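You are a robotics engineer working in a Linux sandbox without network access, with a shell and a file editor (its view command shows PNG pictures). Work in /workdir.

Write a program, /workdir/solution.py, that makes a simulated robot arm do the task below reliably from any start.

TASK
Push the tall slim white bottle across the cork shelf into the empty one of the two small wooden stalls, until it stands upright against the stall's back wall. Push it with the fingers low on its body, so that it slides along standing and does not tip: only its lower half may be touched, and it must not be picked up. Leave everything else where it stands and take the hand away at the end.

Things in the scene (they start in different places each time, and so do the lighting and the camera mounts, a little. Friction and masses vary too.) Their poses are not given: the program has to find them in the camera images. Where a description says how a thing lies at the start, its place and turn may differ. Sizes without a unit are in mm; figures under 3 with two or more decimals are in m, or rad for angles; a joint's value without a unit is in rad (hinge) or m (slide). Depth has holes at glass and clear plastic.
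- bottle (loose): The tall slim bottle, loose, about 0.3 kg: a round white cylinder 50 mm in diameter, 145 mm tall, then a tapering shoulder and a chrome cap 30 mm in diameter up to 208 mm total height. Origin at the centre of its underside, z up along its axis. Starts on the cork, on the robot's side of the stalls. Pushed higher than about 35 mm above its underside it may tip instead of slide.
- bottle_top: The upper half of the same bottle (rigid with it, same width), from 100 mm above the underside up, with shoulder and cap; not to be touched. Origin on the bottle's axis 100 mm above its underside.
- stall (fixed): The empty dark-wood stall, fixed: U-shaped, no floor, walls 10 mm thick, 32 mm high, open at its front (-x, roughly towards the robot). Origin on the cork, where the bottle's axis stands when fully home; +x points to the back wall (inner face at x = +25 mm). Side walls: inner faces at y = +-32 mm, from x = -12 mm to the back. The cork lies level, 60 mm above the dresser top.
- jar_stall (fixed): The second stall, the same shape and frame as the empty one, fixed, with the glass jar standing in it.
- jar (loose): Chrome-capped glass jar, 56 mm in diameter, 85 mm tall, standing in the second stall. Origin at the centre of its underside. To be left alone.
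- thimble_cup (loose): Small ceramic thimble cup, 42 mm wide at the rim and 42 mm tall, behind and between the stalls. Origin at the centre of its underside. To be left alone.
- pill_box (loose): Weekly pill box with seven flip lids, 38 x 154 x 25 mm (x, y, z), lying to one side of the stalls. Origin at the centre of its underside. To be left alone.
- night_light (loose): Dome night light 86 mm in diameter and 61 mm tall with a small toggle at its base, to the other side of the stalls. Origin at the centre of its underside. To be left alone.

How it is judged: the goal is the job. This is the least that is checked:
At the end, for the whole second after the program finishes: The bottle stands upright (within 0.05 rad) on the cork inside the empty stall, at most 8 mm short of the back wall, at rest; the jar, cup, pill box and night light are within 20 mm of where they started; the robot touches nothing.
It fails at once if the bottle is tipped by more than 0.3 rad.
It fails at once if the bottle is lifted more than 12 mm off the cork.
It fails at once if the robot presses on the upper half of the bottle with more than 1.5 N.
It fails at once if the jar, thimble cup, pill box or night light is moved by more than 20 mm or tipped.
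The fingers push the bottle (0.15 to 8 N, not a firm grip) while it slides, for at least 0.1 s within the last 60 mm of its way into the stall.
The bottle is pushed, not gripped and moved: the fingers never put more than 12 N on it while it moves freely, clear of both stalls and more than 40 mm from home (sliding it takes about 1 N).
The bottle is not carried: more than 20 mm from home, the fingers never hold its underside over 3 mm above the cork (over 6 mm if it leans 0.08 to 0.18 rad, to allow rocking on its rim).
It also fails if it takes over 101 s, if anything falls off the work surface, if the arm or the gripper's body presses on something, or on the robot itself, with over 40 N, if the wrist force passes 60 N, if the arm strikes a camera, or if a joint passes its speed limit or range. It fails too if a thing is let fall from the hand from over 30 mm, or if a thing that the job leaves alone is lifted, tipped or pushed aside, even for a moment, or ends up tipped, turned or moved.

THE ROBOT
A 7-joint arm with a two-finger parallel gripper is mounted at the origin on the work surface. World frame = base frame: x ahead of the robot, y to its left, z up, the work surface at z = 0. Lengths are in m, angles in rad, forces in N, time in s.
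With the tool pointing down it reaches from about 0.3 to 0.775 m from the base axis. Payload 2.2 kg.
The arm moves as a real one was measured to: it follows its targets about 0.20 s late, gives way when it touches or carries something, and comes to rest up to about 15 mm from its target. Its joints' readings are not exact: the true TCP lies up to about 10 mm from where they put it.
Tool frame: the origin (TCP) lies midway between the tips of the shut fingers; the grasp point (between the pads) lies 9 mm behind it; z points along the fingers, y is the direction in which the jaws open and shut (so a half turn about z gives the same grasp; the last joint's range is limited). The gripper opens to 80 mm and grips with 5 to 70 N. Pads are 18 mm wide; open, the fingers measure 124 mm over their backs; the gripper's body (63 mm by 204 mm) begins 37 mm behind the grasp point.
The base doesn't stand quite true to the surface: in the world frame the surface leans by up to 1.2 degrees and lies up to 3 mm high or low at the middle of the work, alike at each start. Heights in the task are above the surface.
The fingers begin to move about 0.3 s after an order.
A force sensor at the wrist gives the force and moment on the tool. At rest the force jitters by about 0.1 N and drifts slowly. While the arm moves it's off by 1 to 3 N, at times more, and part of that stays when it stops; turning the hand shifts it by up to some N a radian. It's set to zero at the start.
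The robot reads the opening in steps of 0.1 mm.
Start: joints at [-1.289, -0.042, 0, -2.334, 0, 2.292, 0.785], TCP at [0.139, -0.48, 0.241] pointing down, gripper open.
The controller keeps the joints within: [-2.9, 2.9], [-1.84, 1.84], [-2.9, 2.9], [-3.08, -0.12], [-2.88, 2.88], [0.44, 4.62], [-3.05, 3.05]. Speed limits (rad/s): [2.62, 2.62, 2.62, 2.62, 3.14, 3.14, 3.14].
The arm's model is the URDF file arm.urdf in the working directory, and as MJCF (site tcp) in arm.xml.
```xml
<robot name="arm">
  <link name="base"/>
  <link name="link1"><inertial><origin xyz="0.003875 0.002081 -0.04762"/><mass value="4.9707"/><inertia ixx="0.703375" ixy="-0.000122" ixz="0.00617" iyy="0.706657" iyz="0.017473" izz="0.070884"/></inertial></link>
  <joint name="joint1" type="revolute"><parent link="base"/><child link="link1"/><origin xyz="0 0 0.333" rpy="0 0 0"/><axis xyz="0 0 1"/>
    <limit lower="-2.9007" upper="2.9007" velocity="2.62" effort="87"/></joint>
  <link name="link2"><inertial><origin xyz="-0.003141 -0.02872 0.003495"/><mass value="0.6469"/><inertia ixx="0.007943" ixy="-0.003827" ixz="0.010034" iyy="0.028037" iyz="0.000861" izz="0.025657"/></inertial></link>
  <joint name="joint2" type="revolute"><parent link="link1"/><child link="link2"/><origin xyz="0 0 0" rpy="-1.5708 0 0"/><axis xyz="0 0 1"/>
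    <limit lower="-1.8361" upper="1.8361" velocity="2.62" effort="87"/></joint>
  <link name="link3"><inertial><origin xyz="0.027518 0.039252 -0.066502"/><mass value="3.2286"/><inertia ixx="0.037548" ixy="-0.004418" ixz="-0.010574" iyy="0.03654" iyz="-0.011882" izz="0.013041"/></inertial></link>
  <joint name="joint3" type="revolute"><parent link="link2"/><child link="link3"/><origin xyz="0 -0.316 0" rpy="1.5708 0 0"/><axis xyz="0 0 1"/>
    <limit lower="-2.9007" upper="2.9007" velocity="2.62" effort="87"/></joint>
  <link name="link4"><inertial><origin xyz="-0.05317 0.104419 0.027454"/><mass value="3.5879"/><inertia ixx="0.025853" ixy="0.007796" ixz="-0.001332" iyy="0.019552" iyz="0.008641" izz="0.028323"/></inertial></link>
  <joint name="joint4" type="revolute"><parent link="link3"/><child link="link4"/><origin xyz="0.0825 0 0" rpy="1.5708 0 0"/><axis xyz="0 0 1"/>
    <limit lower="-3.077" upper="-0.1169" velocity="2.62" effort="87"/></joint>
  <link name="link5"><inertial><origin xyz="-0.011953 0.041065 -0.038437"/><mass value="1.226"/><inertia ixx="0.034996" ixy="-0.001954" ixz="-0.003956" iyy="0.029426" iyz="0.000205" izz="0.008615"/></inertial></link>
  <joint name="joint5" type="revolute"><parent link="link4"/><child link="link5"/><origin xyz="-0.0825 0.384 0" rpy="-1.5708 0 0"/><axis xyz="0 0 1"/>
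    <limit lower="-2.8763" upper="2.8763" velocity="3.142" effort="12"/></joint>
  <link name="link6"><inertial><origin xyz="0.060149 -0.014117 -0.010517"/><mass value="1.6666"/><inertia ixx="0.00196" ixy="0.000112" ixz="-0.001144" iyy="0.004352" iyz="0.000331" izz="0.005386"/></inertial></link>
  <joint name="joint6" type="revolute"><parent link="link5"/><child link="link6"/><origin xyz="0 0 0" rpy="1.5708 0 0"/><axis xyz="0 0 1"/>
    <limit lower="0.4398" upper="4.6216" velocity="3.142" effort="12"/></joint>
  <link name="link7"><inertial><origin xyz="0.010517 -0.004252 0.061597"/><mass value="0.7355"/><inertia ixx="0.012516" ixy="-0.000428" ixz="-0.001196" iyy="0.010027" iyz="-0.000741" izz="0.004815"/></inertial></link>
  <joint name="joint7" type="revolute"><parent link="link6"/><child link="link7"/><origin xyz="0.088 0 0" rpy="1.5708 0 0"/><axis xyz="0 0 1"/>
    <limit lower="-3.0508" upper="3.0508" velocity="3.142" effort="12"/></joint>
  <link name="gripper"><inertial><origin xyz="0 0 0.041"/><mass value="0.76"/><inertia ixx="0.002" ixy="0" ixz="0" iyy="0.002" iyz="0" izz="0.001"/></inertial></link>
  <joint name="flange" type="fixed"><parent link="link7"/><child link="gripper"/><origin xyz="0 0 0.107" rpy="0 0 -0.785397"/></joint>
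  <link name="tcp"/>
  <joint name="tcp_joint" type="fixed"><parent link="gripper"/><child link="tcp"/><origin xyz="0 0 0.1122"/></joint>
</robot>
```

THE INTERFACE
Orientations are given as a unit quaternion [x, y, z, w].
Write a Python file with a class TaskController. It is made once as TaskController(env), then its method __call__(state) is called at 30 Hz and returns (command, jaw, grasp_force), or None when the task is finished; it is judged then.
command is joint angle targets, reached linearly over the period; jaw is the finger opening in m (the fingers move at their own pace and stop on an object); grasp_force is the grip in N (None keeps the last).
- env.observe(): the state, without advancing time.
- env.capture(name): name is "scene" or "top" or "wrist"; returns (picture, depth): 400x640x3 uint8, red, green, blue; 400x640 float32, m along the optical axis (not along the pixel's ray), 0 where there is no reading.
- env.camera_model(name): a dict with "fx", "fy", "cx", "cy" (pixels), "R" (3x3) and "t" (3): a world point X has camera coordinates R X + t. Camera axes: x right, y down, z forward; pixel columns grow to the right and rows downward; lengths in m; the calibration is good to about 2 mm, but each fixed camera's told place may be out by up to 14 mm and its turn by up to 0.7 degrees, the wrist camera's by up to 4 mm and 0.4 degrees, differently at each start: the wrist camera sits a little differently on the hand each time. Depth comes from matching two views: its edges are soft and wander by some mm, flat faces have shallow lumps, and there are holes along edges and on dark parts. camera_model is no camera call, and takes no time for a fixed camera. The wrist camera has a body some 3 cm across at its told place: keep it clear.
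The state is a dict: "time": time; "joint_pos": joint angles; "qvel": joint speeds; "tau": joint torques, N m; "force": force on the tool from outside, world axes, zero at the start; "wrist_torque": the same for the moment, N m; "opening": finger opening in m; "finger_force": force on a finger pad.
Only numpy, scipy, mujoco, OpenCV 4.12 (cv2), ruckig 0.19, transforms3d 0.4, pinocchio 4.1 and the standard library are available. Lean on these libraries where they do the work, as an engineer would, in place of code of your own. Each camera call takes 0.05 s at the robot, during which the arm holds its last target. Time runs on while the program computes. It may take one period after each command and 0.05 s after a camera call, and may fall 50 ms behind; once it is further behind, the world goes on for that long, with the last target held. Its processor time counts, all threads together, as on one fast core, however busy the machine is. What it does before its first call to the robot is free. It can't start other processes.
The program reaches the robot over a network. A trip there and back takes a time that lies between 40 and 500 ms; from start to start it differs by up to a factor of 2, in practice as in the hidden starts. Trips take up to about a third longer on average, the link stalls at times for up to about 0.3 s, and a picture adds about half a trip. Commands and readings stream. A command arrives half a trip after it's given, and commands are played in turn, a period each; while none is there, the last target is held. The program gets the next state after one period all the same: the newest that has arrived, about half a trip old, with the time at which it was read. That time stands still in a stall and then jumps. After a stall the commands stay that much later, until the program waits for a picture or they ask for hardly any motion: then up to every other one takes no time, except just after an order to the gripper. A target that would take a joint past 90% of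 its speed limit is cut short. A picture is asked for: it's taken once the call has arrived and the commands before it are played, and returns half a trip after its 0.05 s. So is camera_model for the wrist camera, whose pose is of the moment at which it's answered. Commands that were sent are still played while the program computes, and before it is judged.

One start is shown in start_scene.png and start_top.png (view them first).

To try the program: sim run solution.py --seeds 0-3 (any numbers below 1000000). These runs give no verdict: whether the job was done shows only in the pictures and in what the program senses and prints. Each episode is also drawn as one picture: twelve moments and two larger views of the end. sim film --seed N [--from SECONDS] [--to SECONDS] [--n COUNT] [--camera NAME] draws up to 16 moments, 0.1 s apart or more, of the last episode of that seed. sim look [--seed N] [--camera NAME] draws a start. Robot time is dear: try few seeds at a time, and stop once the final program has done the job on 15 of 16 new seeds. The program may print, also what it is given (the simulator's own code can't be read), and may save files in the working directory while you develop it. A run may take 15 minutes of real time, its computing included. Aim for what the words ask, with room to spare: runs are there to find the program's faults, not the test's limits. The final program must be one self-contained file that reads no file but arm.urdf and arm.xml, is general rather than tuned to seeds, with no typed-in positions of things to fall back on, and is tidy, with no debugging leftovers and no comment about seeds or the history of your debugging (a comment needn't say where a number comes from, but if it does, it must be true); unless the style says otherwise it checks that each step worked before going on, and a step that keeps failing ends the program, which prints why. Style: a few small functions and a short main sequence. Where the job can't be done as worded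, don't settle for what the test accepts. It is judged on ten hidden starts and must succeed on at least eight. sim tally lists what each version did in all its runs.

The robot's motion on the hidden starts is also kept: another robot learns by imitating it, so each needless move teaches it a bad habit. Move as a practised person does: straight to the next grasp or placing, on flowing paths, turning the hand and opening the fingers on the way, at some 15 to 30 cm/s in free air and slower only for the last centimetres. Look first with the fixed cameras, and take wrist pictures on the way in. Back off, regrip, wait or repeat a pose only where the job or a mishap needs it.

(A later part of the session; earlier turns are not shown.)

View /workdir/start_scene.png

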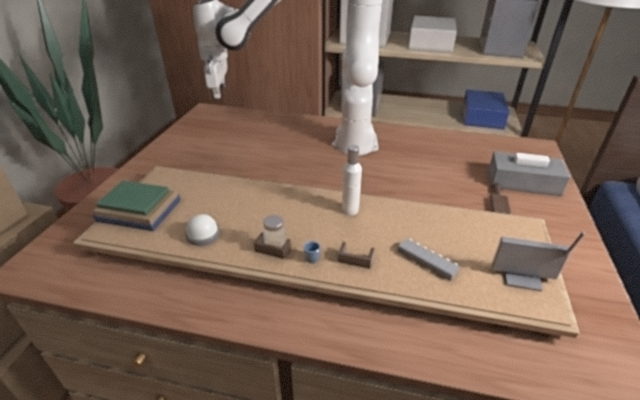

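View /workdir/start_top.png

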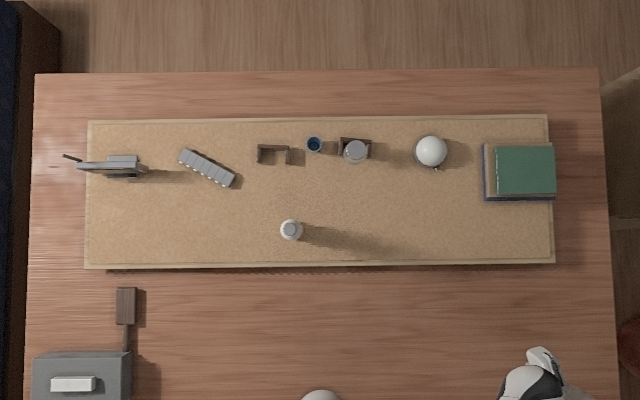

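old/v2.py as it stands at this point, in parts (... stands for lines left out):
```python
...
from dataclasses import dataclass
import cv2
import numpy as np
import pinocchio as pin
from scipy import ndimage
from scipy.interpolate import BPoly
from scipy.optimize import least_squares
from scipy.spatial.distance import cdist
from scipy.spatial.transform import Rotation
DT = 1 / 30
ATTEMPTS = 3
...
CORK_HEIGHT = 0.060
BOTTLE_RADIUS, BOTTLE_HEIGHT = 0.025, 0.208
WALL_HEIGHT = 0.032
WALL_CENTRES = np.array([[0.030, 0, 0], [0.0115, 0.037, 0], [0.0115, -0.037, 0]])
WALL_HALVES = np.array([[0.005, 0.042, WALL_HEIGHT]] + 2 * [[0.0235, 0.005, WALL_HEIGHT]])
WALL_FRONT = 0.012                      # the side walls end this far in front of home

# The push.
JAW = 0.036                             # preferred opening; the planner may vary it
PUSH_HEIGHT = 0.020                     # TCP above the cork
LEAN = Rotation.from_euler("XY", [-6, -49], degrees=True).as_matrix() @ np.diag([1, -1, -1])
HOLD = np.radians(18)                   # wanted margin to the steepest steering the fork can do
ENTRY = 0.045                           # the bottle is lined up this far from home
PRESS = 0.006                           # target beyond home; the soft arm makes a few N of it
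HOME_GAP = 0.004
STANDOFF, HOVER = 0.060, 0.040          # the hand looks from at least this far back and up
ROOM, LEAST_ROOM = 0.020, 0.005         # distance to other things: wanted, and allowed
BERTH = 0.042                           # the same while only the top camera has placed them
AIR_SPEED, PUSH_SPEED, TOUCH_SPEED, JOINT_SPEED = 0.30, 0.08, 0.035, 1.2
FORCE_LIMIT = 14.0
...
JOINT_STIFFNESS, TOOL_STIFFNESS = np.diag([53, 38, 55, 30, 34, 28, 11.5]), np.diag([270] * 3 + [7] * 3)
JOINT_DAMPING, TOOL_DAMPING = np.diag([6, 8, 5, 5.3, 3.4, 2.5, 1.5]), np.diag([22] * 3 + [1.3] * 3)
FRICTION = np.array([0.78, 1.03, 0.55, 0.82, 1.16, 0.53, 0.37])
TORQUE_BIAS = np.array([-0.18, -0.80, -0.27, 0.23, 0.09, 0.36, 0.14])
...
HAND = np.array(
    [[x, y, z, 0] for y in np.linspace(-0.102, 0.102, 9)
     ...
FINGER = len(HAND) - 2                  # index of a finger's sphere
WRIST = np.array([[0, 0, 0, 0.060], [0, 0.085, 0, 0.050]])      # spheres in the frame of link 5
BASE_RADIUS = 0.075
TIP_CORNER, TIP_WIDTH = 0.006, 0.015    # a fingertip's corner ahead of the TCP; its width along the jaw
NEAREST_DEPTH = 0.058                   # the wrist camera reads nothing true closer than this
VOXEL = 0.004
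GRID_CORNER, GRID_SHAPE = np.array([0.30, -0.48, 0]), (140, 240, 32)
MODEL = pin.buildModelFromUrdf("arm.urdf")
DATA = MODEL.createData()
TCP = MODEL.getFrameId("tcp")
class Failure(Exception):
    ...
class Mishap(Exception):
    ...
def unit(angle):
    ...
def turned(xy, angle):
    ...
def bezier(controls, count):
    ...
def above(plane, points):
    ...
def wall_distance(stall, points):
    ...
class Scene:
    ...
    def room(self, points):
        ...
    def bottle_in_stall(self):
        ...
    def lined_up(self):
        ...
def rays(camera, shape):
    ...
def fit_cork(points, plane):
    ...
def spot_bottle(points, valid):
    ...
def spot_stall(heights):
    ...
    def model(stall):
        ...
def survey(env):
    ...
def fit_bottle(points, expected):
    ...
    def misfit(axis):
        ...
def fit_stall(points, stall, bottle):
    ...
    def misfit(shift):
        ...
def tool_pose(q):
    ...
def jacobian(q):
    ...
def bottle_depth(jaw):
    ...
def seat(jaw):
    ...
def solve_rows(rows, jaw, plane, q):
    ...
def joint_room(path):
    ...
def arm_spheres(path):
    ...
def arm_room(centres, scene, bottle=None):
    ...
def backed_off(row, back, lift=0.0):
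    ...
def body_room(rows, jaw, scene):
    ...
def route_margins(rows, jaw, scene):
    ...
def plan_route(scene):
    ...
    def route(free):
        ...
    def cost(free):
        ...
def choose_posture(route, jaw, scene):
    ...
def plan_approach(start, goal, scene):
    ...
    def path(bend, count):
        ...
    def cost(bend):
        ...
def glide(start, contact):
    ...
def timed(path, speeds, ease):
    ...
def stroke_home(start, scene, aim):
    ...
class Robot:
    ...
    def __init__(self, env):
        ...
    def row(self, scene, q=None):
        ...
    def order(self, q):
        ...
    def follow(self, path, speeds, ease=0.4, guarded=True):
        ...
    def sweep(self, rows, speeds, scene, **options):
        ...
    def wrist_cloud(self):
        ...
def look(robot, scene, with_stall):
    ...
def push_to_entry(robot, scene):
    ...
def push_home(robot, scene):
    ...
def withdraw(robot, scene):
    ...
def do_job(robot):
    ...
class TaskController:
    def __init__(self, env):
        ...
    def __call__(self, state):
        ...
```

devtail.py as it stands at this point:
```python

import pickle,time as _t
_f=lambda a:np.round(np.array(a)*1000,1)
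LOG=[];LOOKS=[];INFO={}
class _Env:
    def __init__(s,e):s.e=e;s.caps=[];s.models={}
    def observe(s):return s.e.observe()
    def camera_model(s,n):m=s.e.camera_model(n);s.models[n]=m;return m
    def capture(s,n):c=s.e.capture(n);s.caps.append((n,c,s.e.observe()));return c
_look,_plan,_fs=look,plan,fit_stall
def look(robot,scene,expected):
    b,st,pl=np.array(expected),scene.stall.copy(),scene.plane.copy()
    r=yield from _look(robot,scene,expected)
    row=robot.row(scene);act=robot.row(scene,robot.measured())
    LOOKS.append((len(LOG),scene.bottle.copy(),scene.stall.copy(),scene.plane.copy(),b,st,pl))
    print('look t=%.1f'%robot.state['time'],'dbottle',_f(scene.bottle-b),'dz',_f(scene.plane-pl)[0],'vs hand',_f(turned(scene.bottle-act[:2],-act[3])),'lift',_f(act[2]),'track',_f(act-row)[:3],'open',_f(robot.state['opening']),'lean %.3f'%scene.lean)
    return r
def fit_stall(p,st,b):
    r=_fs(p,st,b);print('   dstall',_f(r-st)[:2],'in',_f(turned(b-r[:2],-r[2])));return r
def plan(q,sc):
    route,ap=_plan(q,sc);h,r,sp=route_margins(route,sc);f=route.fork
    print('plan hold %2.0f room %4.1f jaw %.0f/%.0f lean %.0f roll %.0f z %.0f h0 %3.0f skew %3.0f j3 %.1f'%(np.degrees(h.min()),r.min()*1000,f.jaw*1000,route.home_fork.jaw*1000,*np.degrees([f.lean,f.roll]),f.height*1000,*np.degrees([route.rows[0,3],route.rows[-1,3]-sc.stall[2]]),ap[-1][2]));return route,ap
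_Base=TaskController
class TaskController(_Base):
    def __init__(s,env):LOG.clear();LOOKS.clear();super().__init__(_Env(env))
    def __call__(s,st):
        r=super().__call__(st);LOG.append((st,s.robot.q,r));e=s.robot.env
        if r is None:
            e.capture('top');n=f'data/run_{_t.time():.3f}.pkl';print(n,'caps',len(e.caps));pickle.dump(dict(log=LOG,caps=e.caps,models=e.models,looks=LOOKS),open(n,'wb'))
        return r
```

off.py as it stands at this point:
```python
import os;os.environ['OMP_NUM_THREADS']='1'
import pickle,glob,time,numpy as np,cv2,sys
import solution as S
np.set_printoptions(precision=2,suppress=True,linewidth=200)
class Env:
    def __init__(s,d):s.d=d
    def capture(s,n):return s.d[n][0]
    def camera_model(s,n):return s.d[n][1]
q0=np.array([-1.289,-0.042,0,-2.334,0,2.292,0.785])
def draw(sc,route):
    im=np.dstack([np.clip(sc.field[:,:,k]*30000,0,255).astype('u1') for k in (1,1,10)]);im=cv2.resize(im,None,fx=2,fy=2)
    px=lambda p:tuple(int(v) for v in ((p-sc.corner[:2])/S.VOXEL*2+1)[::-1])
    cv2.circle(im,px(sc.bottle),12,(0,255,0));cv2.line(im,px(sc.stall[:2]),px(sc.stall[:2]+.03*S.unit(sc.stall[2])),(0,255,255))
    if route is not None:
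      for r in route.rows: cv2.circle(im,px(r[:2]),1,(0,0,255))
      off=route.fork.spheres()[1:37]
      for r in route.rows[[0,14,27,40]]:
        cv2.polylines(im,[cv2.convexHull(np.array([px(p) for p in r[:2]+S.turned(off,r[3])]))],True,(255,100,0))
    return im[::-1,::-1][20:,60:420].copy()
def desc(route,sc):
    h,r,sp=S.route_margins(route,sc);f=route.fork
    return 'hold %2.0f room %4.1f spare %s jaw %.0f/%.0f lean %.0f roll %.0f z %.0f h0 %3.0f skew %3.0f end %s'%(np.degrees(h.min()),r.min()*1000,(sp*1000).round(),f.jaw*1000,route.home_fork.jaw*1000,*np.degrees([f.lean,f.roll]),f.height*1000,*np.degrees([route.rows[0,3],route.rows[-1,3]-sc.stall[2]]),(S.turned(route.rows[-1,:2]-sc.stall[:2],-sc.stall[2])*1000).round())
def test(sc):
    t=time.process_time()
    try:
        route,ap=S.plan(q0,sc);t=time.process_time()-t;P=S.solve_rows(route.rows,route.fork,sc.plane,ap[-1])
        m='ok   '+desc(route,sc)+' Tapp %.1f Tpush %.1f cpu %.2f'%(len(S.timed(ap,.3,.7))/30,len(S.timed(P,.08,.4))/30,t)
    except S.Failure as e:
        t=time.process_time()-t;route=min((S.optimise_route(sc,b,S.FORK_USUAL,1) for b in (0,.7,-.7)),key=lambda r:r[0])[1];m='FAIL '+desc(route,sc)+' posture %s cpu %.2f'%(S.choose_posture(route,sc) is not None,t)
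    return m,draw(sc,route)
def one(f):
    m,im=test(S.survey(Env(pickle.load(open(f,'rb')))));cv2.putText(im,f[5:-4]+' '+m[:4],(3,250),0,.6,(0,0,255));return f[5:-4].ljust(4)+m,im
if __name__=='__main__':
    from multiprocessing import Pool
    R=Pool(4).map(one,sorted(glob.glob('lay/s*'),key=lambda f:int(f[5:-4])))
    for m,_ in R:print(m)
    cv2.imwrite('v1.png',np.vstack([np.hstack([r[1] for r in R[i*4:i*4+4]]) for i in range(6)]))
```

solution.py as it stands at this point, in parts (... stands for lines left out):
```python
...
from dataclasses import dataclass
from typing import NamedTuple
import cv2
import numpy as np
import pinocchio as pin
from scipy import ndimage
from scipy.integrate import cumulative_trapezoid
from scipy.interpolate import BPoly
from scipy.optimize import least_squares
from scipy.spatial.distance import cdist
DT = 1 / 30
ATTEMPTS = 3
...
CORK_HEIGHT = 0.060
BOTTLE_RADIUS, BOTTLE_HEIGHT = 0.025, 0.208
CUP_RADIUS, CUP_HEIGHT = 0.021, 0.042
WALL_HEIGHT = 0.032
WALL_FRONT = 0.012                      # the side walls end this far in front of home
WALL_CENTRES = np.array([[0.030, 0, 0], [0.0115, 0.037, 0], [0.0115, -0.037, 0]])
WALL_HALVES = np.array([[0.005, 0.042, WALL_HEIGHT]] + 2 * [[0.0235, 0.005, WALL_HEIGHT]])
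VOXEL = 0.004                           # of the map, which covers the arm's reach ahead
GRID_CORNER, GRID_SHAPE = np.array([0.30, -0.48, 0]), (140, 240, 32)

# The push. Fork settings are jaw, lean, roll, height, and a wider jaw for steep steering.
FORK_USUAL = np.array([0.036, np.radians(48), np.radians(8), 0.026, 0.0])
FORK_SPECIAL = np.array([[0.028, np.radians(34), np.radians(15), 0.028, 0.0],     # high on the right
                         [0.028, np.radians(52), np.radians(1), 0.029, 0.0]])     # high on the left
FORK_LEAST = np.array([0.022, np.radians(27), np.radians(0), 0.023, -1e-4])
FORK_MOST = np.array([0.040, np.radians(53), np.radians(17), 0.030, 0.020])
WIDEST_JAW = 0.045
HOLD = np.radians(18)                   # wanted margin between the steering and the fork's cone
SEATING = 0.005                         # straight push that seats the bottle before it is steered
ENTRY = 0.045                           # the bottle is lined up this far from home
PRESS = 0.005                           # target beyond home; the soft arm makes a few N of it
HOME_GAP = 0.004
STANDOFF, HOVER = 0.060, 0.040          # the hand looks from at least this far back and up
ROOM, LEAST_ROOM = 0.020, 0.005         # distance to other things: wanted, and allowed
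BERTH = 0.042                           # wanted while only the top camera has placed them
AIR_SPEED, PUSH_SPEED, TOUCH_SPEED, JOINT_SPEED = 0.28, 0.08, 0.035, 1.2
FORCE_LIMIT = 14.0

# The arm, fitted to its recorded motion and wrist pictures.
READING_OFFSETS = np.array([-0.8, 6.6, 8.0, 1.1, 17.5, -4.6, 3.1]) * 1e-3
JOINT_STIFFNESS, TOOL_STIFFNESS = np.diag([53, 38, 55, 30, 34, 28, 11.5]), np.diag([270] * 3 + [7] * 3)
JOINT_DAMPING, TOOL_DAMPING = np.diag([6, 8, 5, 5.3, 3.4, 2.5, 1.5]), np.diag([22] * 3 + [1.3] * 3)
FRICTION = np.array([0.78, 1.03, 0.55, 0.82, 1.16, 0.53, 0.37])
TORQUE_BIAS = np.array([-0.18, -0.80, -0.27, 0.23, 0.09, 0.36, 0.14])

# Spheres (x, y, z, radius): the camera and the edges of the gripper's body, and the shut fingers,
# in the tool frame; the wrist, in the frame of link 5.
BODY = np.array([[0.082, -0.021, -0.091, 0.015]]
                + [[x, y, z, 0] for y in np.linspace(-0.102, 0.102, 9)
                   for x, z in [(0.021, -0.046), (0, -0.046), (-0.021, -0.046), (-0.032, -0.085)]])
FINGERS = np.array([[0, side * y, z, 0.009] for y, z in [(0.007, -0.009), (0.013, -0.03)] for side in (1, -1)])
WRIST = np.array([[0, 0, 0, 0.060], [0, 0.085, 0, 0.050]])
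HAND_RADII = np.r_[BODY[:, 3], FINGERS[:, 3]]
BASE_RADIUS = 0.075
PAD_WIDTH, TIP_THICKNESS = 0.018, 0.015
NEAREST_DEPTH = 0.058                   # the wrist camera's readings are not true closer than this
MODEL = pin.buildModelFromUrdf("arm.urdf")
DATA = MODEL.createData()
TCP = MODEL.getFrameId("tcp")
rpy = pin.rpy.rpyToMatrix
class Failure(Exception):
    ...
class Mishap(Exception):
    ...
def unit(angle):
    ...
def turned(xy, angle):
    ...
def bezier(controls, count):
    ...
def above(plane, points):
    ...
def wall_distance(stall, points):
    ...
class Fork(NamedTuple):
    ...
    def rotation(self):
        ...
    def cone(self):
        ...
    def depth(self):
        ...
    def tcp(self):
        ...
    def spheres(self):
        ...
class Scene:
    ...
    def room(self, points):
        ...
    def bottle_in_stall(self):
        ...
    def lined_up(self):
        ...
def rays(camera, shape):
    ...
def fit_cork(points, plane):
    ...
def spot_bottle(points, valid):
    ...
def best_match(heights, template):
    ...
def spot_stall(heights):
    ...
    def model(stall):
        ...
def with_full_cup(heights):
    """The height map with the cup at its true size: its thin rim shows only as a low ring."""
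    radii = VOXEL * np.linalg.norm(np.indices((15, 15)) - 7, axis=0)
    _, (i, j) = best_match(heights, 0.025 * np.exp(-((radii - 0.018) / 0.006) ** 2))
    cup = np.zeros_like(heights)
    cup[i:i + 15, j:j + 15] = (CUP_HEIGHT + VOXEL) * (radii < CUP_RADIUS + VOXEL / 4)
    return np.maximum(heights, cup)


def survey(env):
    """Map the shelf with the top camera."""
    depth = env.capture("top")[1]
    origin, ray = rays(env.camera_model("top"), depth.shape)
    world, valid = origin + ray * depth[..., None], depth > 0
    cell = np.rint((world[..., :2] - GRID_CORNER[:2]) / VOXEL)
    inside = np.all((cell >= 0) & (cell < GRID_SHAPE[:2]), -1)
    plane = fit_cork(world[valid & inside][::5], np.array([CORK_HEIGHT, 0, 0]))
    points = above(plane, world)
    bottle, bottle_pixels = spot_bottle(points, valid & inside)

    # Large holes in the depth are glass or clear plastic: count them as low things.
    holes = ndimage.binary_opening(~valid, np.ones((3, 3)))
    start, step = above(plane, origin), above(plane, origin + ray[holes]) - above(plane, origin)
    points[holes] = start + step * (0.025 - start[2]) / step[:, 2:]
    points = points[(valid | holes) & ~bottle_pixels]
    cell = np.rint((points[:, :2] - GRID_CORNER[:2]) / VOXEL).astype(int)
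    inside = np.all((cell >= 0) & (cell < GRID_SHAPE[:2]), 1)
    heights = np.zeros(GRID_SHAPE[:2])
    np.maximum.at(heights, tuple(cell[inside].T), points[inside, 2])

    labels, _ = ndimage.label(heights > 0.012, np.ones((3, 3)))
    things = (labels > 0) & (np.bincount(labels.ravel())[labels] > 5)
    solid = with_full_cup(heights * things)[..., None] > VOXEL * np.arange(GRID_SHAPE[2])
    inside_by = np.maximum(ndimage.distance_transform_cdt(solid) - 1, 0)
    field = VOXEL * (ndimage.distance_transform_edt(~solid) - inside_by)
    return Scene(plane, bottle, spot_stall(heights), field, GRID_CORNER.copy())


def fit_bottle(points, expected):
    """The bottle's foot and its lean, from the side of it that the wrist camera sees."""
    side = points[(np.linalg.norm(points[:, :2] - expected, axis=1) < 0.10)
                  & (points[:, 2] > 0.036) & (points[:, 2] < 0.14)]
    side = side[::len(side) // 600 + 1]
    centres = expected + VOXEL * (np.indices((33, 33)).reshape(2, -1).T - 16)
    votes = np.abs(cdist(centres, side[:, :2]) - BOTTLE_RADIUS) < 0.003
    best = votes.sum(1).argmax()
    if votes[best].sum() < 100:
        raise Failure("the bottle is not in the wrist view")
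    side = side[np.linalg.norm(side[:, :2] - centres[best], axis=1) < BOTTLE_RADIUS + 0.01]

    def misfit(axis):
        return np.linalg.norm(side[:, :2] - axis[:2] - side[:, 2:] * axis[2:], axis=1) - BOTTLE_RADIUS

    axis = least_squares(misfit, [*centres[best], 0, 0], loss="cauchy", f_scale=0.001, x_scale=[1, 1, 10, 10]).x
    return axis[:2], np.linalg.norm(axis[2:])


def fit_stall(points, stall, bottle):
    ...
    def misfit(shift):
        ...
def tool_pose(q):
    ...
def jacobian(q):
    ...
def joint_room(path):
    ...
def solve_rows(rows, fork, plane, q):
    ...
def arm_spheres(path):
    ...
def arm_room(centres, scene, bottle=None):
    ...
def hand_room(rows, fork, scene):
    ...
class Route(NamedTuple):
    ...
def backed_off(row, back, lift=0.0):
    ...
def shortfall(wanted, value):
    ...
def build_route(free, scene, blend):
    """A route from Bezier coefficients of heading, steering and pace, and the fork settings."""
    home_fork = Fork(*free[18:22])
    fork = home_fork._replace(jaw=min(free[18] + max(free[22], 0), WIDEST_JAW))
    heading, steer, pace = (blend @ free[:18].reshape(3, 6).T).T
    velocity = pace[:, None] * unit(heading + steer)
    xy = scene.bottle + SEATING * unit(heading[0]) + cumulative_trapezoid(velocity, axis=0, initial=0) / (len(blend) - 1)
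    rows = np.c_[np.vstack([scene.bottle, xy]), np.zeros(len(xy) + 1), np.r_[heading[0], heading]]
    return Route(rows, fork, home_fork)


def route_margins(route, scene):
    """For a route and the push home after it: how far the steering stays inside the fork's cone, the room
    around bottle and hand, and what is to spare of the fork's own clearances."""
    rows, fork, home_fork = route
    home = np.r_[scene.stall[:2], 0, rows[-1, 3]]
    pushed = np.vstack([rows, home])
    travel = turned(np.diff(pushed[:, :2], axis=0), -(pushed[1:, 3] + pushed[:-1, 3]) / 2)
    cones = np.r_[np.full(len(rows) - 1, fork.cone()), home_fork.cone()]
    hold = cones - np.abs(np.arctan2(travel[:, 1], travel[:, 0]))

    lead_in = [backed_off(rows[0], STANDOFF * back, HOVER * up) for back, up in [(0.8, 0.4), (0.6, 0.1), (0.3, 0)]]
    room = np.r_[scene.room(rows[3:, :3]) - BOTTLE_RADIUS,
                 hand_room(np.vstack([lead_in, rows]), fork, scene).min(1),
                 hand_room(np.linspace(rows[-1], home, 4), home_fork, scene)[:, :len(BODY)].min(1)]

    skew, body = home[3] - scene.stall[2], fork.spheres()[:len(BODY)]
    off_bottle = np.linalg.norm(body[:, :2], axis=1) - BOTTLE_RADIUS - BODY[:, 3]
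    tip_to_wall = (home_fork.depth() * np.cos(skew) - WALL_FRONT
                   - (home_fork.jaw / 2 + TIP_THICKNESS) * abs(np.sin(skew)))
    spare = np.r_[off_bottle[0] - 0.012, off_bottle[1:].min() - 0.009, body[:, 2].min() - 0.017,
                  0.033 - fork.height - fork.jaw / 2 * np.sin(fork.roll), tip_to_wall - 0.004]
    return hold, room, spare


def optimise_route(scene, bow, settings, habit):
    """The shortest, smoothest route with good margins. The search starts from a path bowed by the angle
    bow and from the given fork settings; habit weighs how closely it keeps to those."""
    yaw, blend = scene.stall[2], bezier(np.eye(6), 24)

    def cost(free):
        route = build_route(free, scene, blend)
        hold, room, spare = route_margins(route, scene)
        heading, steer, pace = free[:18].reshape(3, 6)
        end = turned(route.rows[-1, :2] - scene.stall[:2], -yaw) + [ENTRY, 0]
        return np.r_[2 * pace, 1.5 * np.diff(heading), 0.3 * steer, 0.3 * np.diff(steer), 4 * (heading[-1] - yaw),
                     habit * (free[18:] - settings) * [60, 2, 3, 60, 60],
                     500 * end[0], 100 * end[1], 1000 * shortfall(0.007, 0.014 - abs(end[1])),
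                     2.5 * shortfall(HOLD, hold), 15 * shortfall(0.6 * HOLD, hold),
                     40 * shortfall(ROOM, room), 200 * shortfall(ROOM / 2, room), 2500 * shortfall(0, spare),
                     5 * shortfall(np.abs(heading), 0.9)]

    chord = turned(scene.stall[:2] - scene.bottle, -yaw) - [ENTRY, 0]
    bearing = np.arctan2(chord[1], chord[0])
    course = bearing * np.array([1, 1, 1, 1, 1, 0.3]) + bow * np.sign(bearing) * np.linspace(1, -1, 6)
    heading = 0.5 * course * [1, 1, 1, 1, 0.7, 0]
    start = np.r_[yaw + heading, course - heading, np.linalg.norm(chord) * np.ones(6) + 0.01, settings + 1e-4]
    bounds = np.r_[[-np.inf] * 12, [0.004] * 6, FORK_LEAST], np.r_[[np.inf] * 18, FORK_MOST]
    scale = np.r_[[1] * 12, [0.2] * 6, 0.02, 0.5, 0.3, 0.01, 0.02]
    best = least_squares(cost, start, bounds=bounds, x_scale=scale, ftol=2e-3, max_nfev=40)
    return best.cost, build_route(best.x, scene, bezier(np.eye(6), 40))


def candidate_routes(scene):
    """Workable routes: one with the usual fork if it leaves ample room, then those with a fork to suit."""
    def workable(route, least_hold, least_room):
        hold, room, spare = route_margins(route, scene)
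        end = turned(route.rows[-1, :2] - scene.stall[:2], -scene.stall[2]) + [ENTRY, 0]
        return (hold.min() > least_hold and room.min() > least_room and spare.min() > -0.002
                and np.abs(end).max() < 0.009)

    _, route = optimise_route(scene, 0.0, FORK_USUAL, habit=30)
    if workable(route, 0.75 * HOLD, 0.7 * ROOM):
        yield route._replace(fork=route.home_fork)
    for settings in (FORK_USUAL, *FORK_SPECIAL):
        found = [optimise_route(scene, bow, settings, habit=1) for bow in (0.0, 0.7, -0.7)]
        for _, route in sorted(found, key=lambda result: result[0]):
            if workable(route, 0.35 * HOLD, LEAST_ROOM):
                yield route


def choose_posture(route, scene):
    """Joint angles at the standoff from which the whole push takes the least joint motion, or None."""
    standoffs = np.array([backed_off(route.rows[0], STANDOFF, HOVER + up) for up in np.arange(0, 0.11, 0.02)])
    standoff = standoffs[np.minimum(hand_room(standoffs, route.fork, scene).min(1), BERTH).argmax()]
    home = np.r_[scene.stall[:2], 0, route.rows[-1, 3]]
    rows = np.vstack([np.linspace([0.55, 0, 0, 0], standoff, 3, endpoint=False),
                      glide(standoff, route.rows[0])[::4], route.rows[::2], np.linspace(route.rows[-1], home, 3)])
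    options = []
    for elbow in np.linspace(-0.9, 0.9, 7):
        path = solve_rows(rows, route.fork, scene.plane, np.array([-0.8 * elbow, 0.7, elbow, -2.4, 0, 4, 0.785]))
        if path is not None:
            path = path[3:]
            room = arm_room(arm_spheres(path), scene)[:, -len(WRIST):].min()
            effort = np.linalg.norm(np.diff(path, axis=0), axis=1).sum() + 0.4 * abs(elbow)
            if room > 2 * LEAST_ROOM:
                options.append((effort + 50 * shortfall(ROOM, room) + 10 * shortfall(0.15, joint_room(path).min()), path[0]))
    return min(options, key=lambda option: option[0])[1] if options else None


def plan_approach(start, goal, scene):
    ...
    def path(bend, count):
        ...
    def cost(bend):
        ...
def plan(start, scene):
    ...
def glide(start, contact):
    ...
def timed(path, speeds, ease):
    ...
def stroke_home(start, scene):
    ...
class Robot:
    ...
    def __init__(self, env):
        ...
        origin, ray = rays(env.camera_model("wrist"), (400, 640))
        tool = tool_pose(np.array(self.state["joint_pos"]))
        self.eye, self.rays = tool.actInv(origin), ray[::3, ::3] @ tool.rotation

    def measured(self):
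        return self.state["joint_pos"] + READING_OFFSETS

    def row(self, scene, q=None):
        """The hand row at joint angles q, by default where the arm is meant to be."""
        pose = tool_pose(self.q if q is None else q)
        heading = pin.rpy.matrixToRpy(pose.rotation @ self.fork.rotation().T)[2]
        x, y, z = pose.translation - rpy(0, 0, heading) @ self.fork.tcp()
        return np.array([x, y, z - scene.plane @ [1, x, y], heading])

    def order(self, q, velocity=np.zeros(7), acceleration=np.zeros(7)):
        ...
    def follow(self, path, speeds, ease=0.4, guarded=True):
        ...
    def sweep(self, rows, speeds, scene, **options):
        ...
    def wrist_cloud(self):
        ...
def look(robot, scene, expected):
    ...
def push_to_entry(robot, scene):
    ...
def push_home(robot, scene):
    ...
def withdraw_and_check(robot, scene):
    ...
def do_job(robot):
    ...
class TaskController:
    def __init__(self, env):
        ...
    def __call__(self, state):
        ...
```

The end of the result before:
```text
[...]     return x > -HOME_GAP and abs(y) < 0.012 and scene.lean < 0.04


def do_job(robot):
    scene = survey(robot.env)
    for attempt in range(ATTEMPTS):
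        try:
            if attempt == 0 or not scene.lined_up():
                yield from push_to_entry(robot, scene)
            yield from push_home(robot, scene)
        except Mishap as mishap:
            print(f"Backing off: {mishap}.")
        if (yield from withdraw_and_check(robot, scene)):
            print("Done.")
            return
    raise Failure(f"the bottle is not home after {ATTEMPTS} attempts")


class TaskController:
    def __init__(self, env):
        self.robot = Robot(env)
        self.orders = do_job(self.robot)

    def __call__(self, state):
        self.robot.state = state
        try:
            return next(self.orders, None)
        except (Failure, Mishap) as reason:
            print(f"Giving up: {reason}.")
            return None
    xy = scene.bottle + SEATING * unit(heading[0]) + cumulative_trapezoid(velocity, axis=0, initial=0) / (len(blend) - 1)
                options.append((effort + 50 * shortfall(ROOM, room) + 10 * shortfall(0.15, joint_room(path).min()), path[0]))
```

```bash
cd /workdir; cat > cupchk.py <<'E'
from off import *
from scipy.optimize import least_squares
def run(f):
  d=pickle.load(open(f,'rb'));o,ray=S.rays(d['models']['wrist'],(400,640));T0=S.tool_pose(np.array(d['log'][0][0]['joint_pos']));eye=T0.actInv(o);rays=ray@T0.rotation
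  H=[];w=S.with_full_cup;S.with_full_cup=lambda h:(H.append(w(h)-h),w(h))[1]
  sc=S.survey(Env({'top':(d['caps'][0][1],d['models']['top'])}));S.with_full_cup=w
  cup=S.GRID_CORNER[:2]+S.VOXEL*np.argwhere(H[0]>0).mean(0)+d['looks'][0][1]-sc.bottle
  print('map cup',cup*1000);C=None
  for (n,c,s),lk in zip(d['caps'][1:],d['looks']):
    T=S.tool_pose(s['joint_pos']+S.READING_OFFSETS);p=S.above(lk[3],(eye+rays*c[1][...,None])[c[1]>.058]@T.rotation.T+T.translation)
    p=p[(np.linalg.norm(p[:,:2]-cup,axis=1)<.03)&(p[:,2]>.036)&(p[:,2]<.05)]
    if len(p)<200:print(' unseen');continue
    r=least_squares(lambda x:np.linalg.norm(p[:,:2]-x[:2],axis=1)-x[2],[*cup,.02],loss='soft_l1',f_scale=.001).x;print(' wrist cup',r*1000,'top',np.percentile(p[:,2],90)*1000)
    if C is None:C=r[:2]
  a=np.linspace(0,6.28,90);rim=np.c_[C+.021*S.unit(a),np.full(90,lk[3]@np.r_[1,C]+.042)];best=[]
  for k,l in enumerate(d['log']):
    T=S.tool_pose(l[0]['joint_pos']+S.READING_OFFSETS);P=(rim-T.translation)@T.rotation
    o=np.c_[abs(P[:,0])-.021,abs(P[:,1])-.102,P[:,2]+.046];dd=np.linalg.norm(np.maximum(o,0),axis=1)+np.minimum(o.max(1),0);best.append((dd.min()*1000,k/30,P[dd.argmin()]*1000))
  print(' closest',min(best,key=lambda b:b[0]))
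run('data/run_1799220966.093.pkl');run('old/run_1799220843.629.pkl')
E
python cupchk.py
```

```text
map cup [639.55  20.12]
 wrist cup [633.53  19.73  18.96] top 41.69288916068937
 wrist cup [633.46  18.77  18.87] top 42.092379383195606
 wrist cup [635.42  18.78  18.8 ] top 42.100206487631425
 closest (np.float64(-4.490274383184258), 7.1, array([  3.01, -94.22, -50.49]))
map cup [604.16  -9.43]
 unseen
 wrist cup [607.1   -4.27  19.57] top 42.16655308003225
 wrist cup [606.27  -4.95  18.88] top 41.61936129759109
 closest (np.float64(8.247245657327566), 9.266666666666667, array([-26.95,  47.9 , -40.29]))
```

```bash
cd /workdir; python - <<'E'
s=open('solution.py').read()
def R(a,b):
    global s
    assert a in s,a
    s=s.replace(a,b)
R('''                + [[x, y, z, 0] for y in np.linspace(-0.102, 0.102, 9)
                   for x, z in [(0.021, -0.046), (0, -0.046), (-0.021, -0.046), (-0.032, -0.085)]])''',
'''                + [[x, y, z, 0] for y in np.linspace(-0.102, 0.102, 13) for x, z in BODY_PROFILE])''')
R('''# Spheres (x, y, z, radius): the camera and the edges of the gripper's body, and the shut fingers,
# in the tool frame; the wrist, in the frame of link 5.
''','''# Spheres (x, y, z, radius): the camera and the surface of the gripper's body, and the shut fingers,
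# in the tool frame; the wrist, in the frame of link 5.
BODY_PROFILE = [(x, -0.046) for x in np.linspace(-0.021, 0.021, 7)] + [(-0.025, -0.06), (-0.032, -0.085), (0.028, -0.07)]
''')
R("BODY_PROFILE = [(x, -0.046) for x in np.linspace(-0.021, 0.021, 7)] + [(-0.025, -0.06), (-0.032, -0.085), (0.028, -0.07)]",
  "BODY_PROFILE = ([(x, -0.046) for x in np.linspace(-0.021, 0.021, 7)]\n                + [(-0.025, -0.060), (-0.032, -0.085), (0.028, -0.070)])")
R("(radii < CUP_RADIUS + VOXEL / 4)","(radii < CUP_RADIUS + VOXEL)")
R('with the cup at its true size: its thin rim shows only as a low ring."""','with the cup filled in and padded: its thin rim shows only as a low, wavering ring."""')
R("PRESS = 0.005 ","PRESS = 0.006 ")
# split survey
a=s.index("def survey(env)");b=s.index("def fit_bottle")
s=s[:a]+'''def grid_cells(points):
    """The map cell of each point, and whether it lies on the map."""
    cells = np.rint((points[..., :2] - GRID_CORNER[:2]) / VOXEL).astype(int)
    return cells, np.all((cells >= 0) & (cells < GRID_SHAPE[:2]), -1)


def distance_field(heights):
    """Signed distances from what stands on a height map, specks left out."""
    labels, _ = ndimage.label(heights > 0.012, np.ones((3, 3)))
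    things = (labels > 0) & (np.bincount(labels.ravel())[labels] > 5)
    solid = with_full_cup(heights * things)[..., None] > VOXEL * np.arange(GRID_SHAPE[2])
    inside_by = np.maximum(ndimage.distance_transform_cdt(solid) - 1, 0)
    return VOXEL * (ndimage.distance_transform_edt(~solid) - inside_by)


def survey(env):
    """Map the shelf with the top camera."""
    depth = env.capture("top")[1]
    origin, ray = rays(env.camera_model("top"), depth.shape)
    world = origin + ray * depth[..., None]
    valid = (depth > 0) & grid_cells(world)[1]
    plane = fit_cork(world[valid][::5], np.array([CORK_HEIGHT, 0, 0]))
    points = above(plane, world)
    bottle, bottle_pixels = spot_bottle(points, valid)

    # Large holes in the depth are glass or clear plastic: count them as low things.
    holes = ndimage.binary_opening(depth == 0, np.ones((3, 3)))
    start, step = above(plane, origin), above(plane, origin + ray[holes]) - above(plane, origin)
    points[holes] = start + step * (0.025 - start[2]) / step[:, 2:]

    cells, on_map = grid_cells(points)
    used = (valid | holes) & on_map & ~bottle_pixels
    heights = np.zeros(GRID_SHAPE[:2])
    np.maximum.at(heights, tuple(cells[used].T), points[used, 2])
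    return Scene(plane, bottle, spot_stall(heights), distance_field(heights), GRID_CORNER.copy())


'''+s[b:]
R('''    xy = scene.bottle + SEATING * unit(heading[0]) + cumulative_trapezoid(velocity, axis=0, initial=0) / (len(blend) - 1)
''','''    travel = cumulative_trapezoid(velocity, dx=1 / (len(blend) - 1), axis=0, initial=0)
    xy = scene.bottle + SEATING * unit(heading[0]) + travel
''')
R('''            effort = np.linalg.norm(np.diff(path, axis=0), axis=1).sum() + 0.4 * abs(elbow)
''','''            effort = (np.linalg.norm(np.diff(path, axis=0), axis=1).sum() + 0.4 * abs(elbow)
                      + 50 * shortfall(ROOM, room) + 10 * shortfall(0.15, joint_room(path).min()))
''')
R("options.append((effort + 50 * shortfall(ROOM, room) + 10 * shortfall(0.15, joint_room(path).min()), path[0]))","options.append((effort, path[0]))")
R('''    def row(self, scene, q=None):
        """The hand row at joint angles q, by default where the arm is meant to be."""
        pose = tool_pose(self.q if q is None else q)''','''    def row(self, scene):
        """The hand row at which the arm is meant to be."""
        pose = tool_pose(self.q)''')
R("# The push. Fork settings are jaw, lean, roll, height, and a wider jaw for steep steering.","# The push. Fork settings are jaw, lean, roll, height, and how much wider the jaw is until the entry.")
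R("HOME_GAP = 0.004\n","HOME_GAP = 0.004                        # a larger measured gap to the back wall calls for another push\n")
# fork clearances as their own function
a=s.index("    skew, body = home[3]");b=s.index("def optimise_route")
s=s[:a]+'''    return hold, room, fork_spare(fork, home_fork, home[3] - scene.stall[2])


'''+s[b:]
R("def route_margins(route, scene):",'''def fork_spare(fork, home_fork, skew):
    """What is to spare of the fork's own limits: camera and body off the bottle, body above the cork,
    upper fingertip low on the bottle, and fingertips short of the side walls when the bottle is home."""
    body = fork.spheres()[:len(BODY)]
    off_bottle = np.linalg.norm(body[:, :2], axis=1) - BOTTLE_RADIUS - BODY[:, 3]
    upper_tip = fork.height + fork.jaw / 2 * np.sin(fork.roll)
    off_walls = (home_fork.depth() * np.cos(skew) - WALL_FRONT
                 - (home_fork.jaw / 2 + TIP_THICKNESS) * abs(np.sin(skew)))
    return np.array([off_bottle[0] - 0.012, off_bottle[1:].min() - 0.009, body[:, 2].min() - 0.017,
                     0.033 - upper_tip, off_walls - 0.004])


def route_margins(route, scene):''')
R("    room = np.r_[scene.room(rows[3:, :3]) - BOTTLE_RADIUS,\n                 hand_room(np.vstack([lead_in, rows]), fork, scene).min(1),\n                 hand_room(np.linspace(rows[-1], home, 4), home_fork, scene)[:, :len(BODY)].min(1)]\n\n",
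  "    room = np.r_[scene.room(rows[3:, :3]) - BOTTLE_RADIUS,\n                 hand_room(np.vstack([lead_in, rows]), fork, scene).min(1),\n                 hand_room(np.linspace(rows[-1], home, 6), home_fork, scene)[:, :len(BODY)].min(1)]\n")
open('solution.py','w').write(s)
s=open('devtail.py').read()
R("act=robot.row(scene,robot.measured())","k=robot.q;robot.q=robot.measured();act=robot.row(scene);robot.q=k")
open('devtail.py','w').write(s)
E
sed -i 's/spheres()\[1:37\]/spheres()[1:-4]/' off.py; python off.py; python synth.py 200 | head -7; echo NOSPECIAL; cp solution.py keep.py; sed -i 's/(FORK_USUAL, \*FORK_SPECIAL)/(FORK_USUAL,)/' solution.py; python off.py | grep FAIL | cut -c1-30; python synth.py 200 | head -1; cp keep.py solution.py
```

```text
0   FAIL hold 10 room  1.8 spare [-0. 10.  9.  1. -0.] jaw 40/22 lean 52 roll 5 z 30 h0  66 skew -13 end [-45.   7.] posture False cpu 3.02
1   ok   hold 14 room 13.6 spare [-0.  6. -0.  3. -0.] jaw 45/38 lean 51 roll 9 z 26 h0 -38 skew  -1 end [-45.   1.] Tapp 3.2 Tpush 3.2 cpu 1.14
2   ok   hold 17 room 11.0 spare [-0. 10.  6.  2. -0.] jaw 38/34 lean 49 roll 7 z 28 h0  50 skew   5 end [-45.  -2.] Tapp 2.8 Tpush 2.5 cpu 0.83
3   ok   hold 18 room 21.3 spare [-0. 10.  3.  4.  1.] jaw 36/36 lean 48 roll 8 z 26 h0 -15 skew  -1 end [-45.   0.] Tapp 2.8 Tpush 3.0 cpu 0.37
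12  ok   hold 36 room 14.4 spare [-0.  9.  2.  3. -0.] jaw 35/35 lean 46 roll 10 z 27 h0 -12 skew  -4 end [-45.   0.] Tapp 2.6 Tpush 2.8 cpu 1.72
14  ok   hold 14 room 15.8 spare [ 1.  6.  0.  3. -0.] jaw 45/37 lean 52 roll 8 z 27 h0 -50 skew  -1 end [-45.   1.] Tapp 3.2 Tpush 2.2 cpu 1.23
18  ok   hold 18 room 19.1 spare [-0.  7.  0.  4. -0.] jaw 43/38 lean 50 roll 9 z 26 h0 -52 skew  -1 end [-45.   0.] Tapp 3.4 Tpush 2.6 cpu 1.46
21  ok   hold 14 room 13.7 spare [ 0.  5. -0.  2. -0.] jaw 45/38 lean 50 roll 9 z 27 h0  35 skew   1 end [-45.  -1.] Tapp 2.6 Tpush 3.5 cpu 0.92
22  ok   hold 18 room 10.4 spare [ 3. 12.  3.  4. -0.] jaw 39/35 lean 53 roll 6 z 27 h0 -18 skew   3 end [-45.   1.] Tapp 2.9 Tpush 2.2 cpu 0.81
24  ok   hold 18 room 16.3 spare [-0.  8.  3.  1. -0.] jaw 39/37 lean 47 roll 10 z 28 h0 -34 skew  -2 end [-45.   1.] Tapp 2.8 Tpush 1.6 cpu 0.93
32  ok   hold 17 room 18.4 spare [ 0.  6. -0.  4. -0.] jaw 44/39 lean 51 roll 8 z 26 h0 -45 skew  -0 end [-45.   1.] Tapp 3.4 Tpush 2.7 cpu 1.10
44  FAIL hold  3 room -20.7 spare [-0. 13. 10.  2. -0.] jaw 29/29 lean 49 roll 6 z 29 h0 -67 skew   9 end [-45. -10.] posture True cpu 3.26
56  ok   hold 17 room 18.8 spare [ 0.  6.  0.  3. -0.] jaw 45/36 lean 50 roll 9 z 27 h0  52 skew   3 end [-45.  -0.] Tapp 2.8 Tpush 3.7 cpu 1.17
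58  ok   hold  9 room  7.8 spare [-0.  7.  4.  1. -0.] jaw 45/37 lean 52 roll 7 z 30 h0 -26 skew  -2 end [-44.   1.] Tapp 3.0 Tpush 2.0 cpu 1.31
66  FAIL hold 10 room -8.0 spare [-0. 16. 17.  3. -0.] jaw 22/22 lean 51 roll 1 z 30 h0 -59 skew  13 end [-46.  -5.] posture True cpu 2.30
68  ok   hold 18 room  9.9 spare [-0. 15. 17.  3.  1.] jaw 32/32 lean 53 roll 0 z 30 h0  39 skew   4 end [-45.  -0.] Tapp 2.9 Tpush 2.0 cpu 0.99
72  ok   hold 28 room  9.6 spare [-0. 15. 17.  3.  0.] jaw 30/30 lean 52 roll 0 z 30 h0  -8 skew   7 end [-45.   0.] Tapp 2.7 Tpush 1.0 cpu 0.96
73  ok   hold 10 room  8.0 spare [-0.  6.  0.  4. -0.] jaw 45/38 lean 51 roll 8 z 26 h0 -31 skew  -1 end [-45.  -0.] Tapp 3.2 Tpush 3.4 cpu 0.97
75  ok   hold 14 room 10.5 spare [-0.  3.  1.  1. -0.] jaw 40/36 lean 41 roll 14 z 27 h0  55 skew  -4 end [-45.   5.] Tapp 2.5 Tpush 2.9 cpu 1.45
80  FAIL hold  9 room  2.6 spare [ 6. 10.  0.  0.  3.] jaw 23/23 lean 42 roll 15 z 30 h0  -0 skew   8 end [-45.   7.] posture True cpu 2.46
83  FAIL hold 10 room -9.7 spare [-0. -0.  9. -0.  2.] jaw 27/26 lean 29 roll 16 z 30 h0   0 skew  -8 end [-40.  -7.] posture True cpu 3.62
86  ok   hold 18 room 18.1 spare [ 0.  6. -0.  4. -0.] jaw 44/39 lean 50 roll 9 z 26 h0  30 skew   0 end [-45.  -1.] Tapp 2.5 Tpush 2.6 cpu 0.70
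102 ok   hold 18 room 20.1 spare [-0. 10.  3.  4. -0.] jaw 36/36 lean 48 roll 8 z 26 h0  42 skew   3 end [-45.  -1.] Tapp 2.6 Tpush 3.4 cpu 0.23
103 FAIL hold 10 room -12.2 spare [-0. 14. 13.  2. -0.] jaw 27/27 lean 50 roll 4 z 30 h0 -63 skew  10 end [-47.   5.] posture True cpu 2.64
Counter({'ok  ': 191, 'FAIL': 9})
hold [10.  16.  18.  18.  20.  38.5 45. ]
room [ 5.9   9.7  18.35 19.8  20.6  21.4  22.1 ]
Tapp [2.3 2.4 2.6 2.8 3.  3.6 4.5]
Tpush [0.7  1.55 2.1  2.6  3.2  3.8  4.5 ]
cpu [0.18 0.2  0.24 0.3  0.76 1.19 1.65]
two jaws 0.14659685863874344
NOSPECIAL
0   FAIL hold 10 room  1.8 spa
44  FAIL hold  3 room -20.7 sp
66  FAIL hold 10 room -8.0 spa
80  FAIL hold  9 room  2.6 spa
83  FAIL hold 10 room -9.7 spa
103 FAIL hold 10 room -12.2 sp
Counter({'ok  ': 191, 'FAIL': 9})
```

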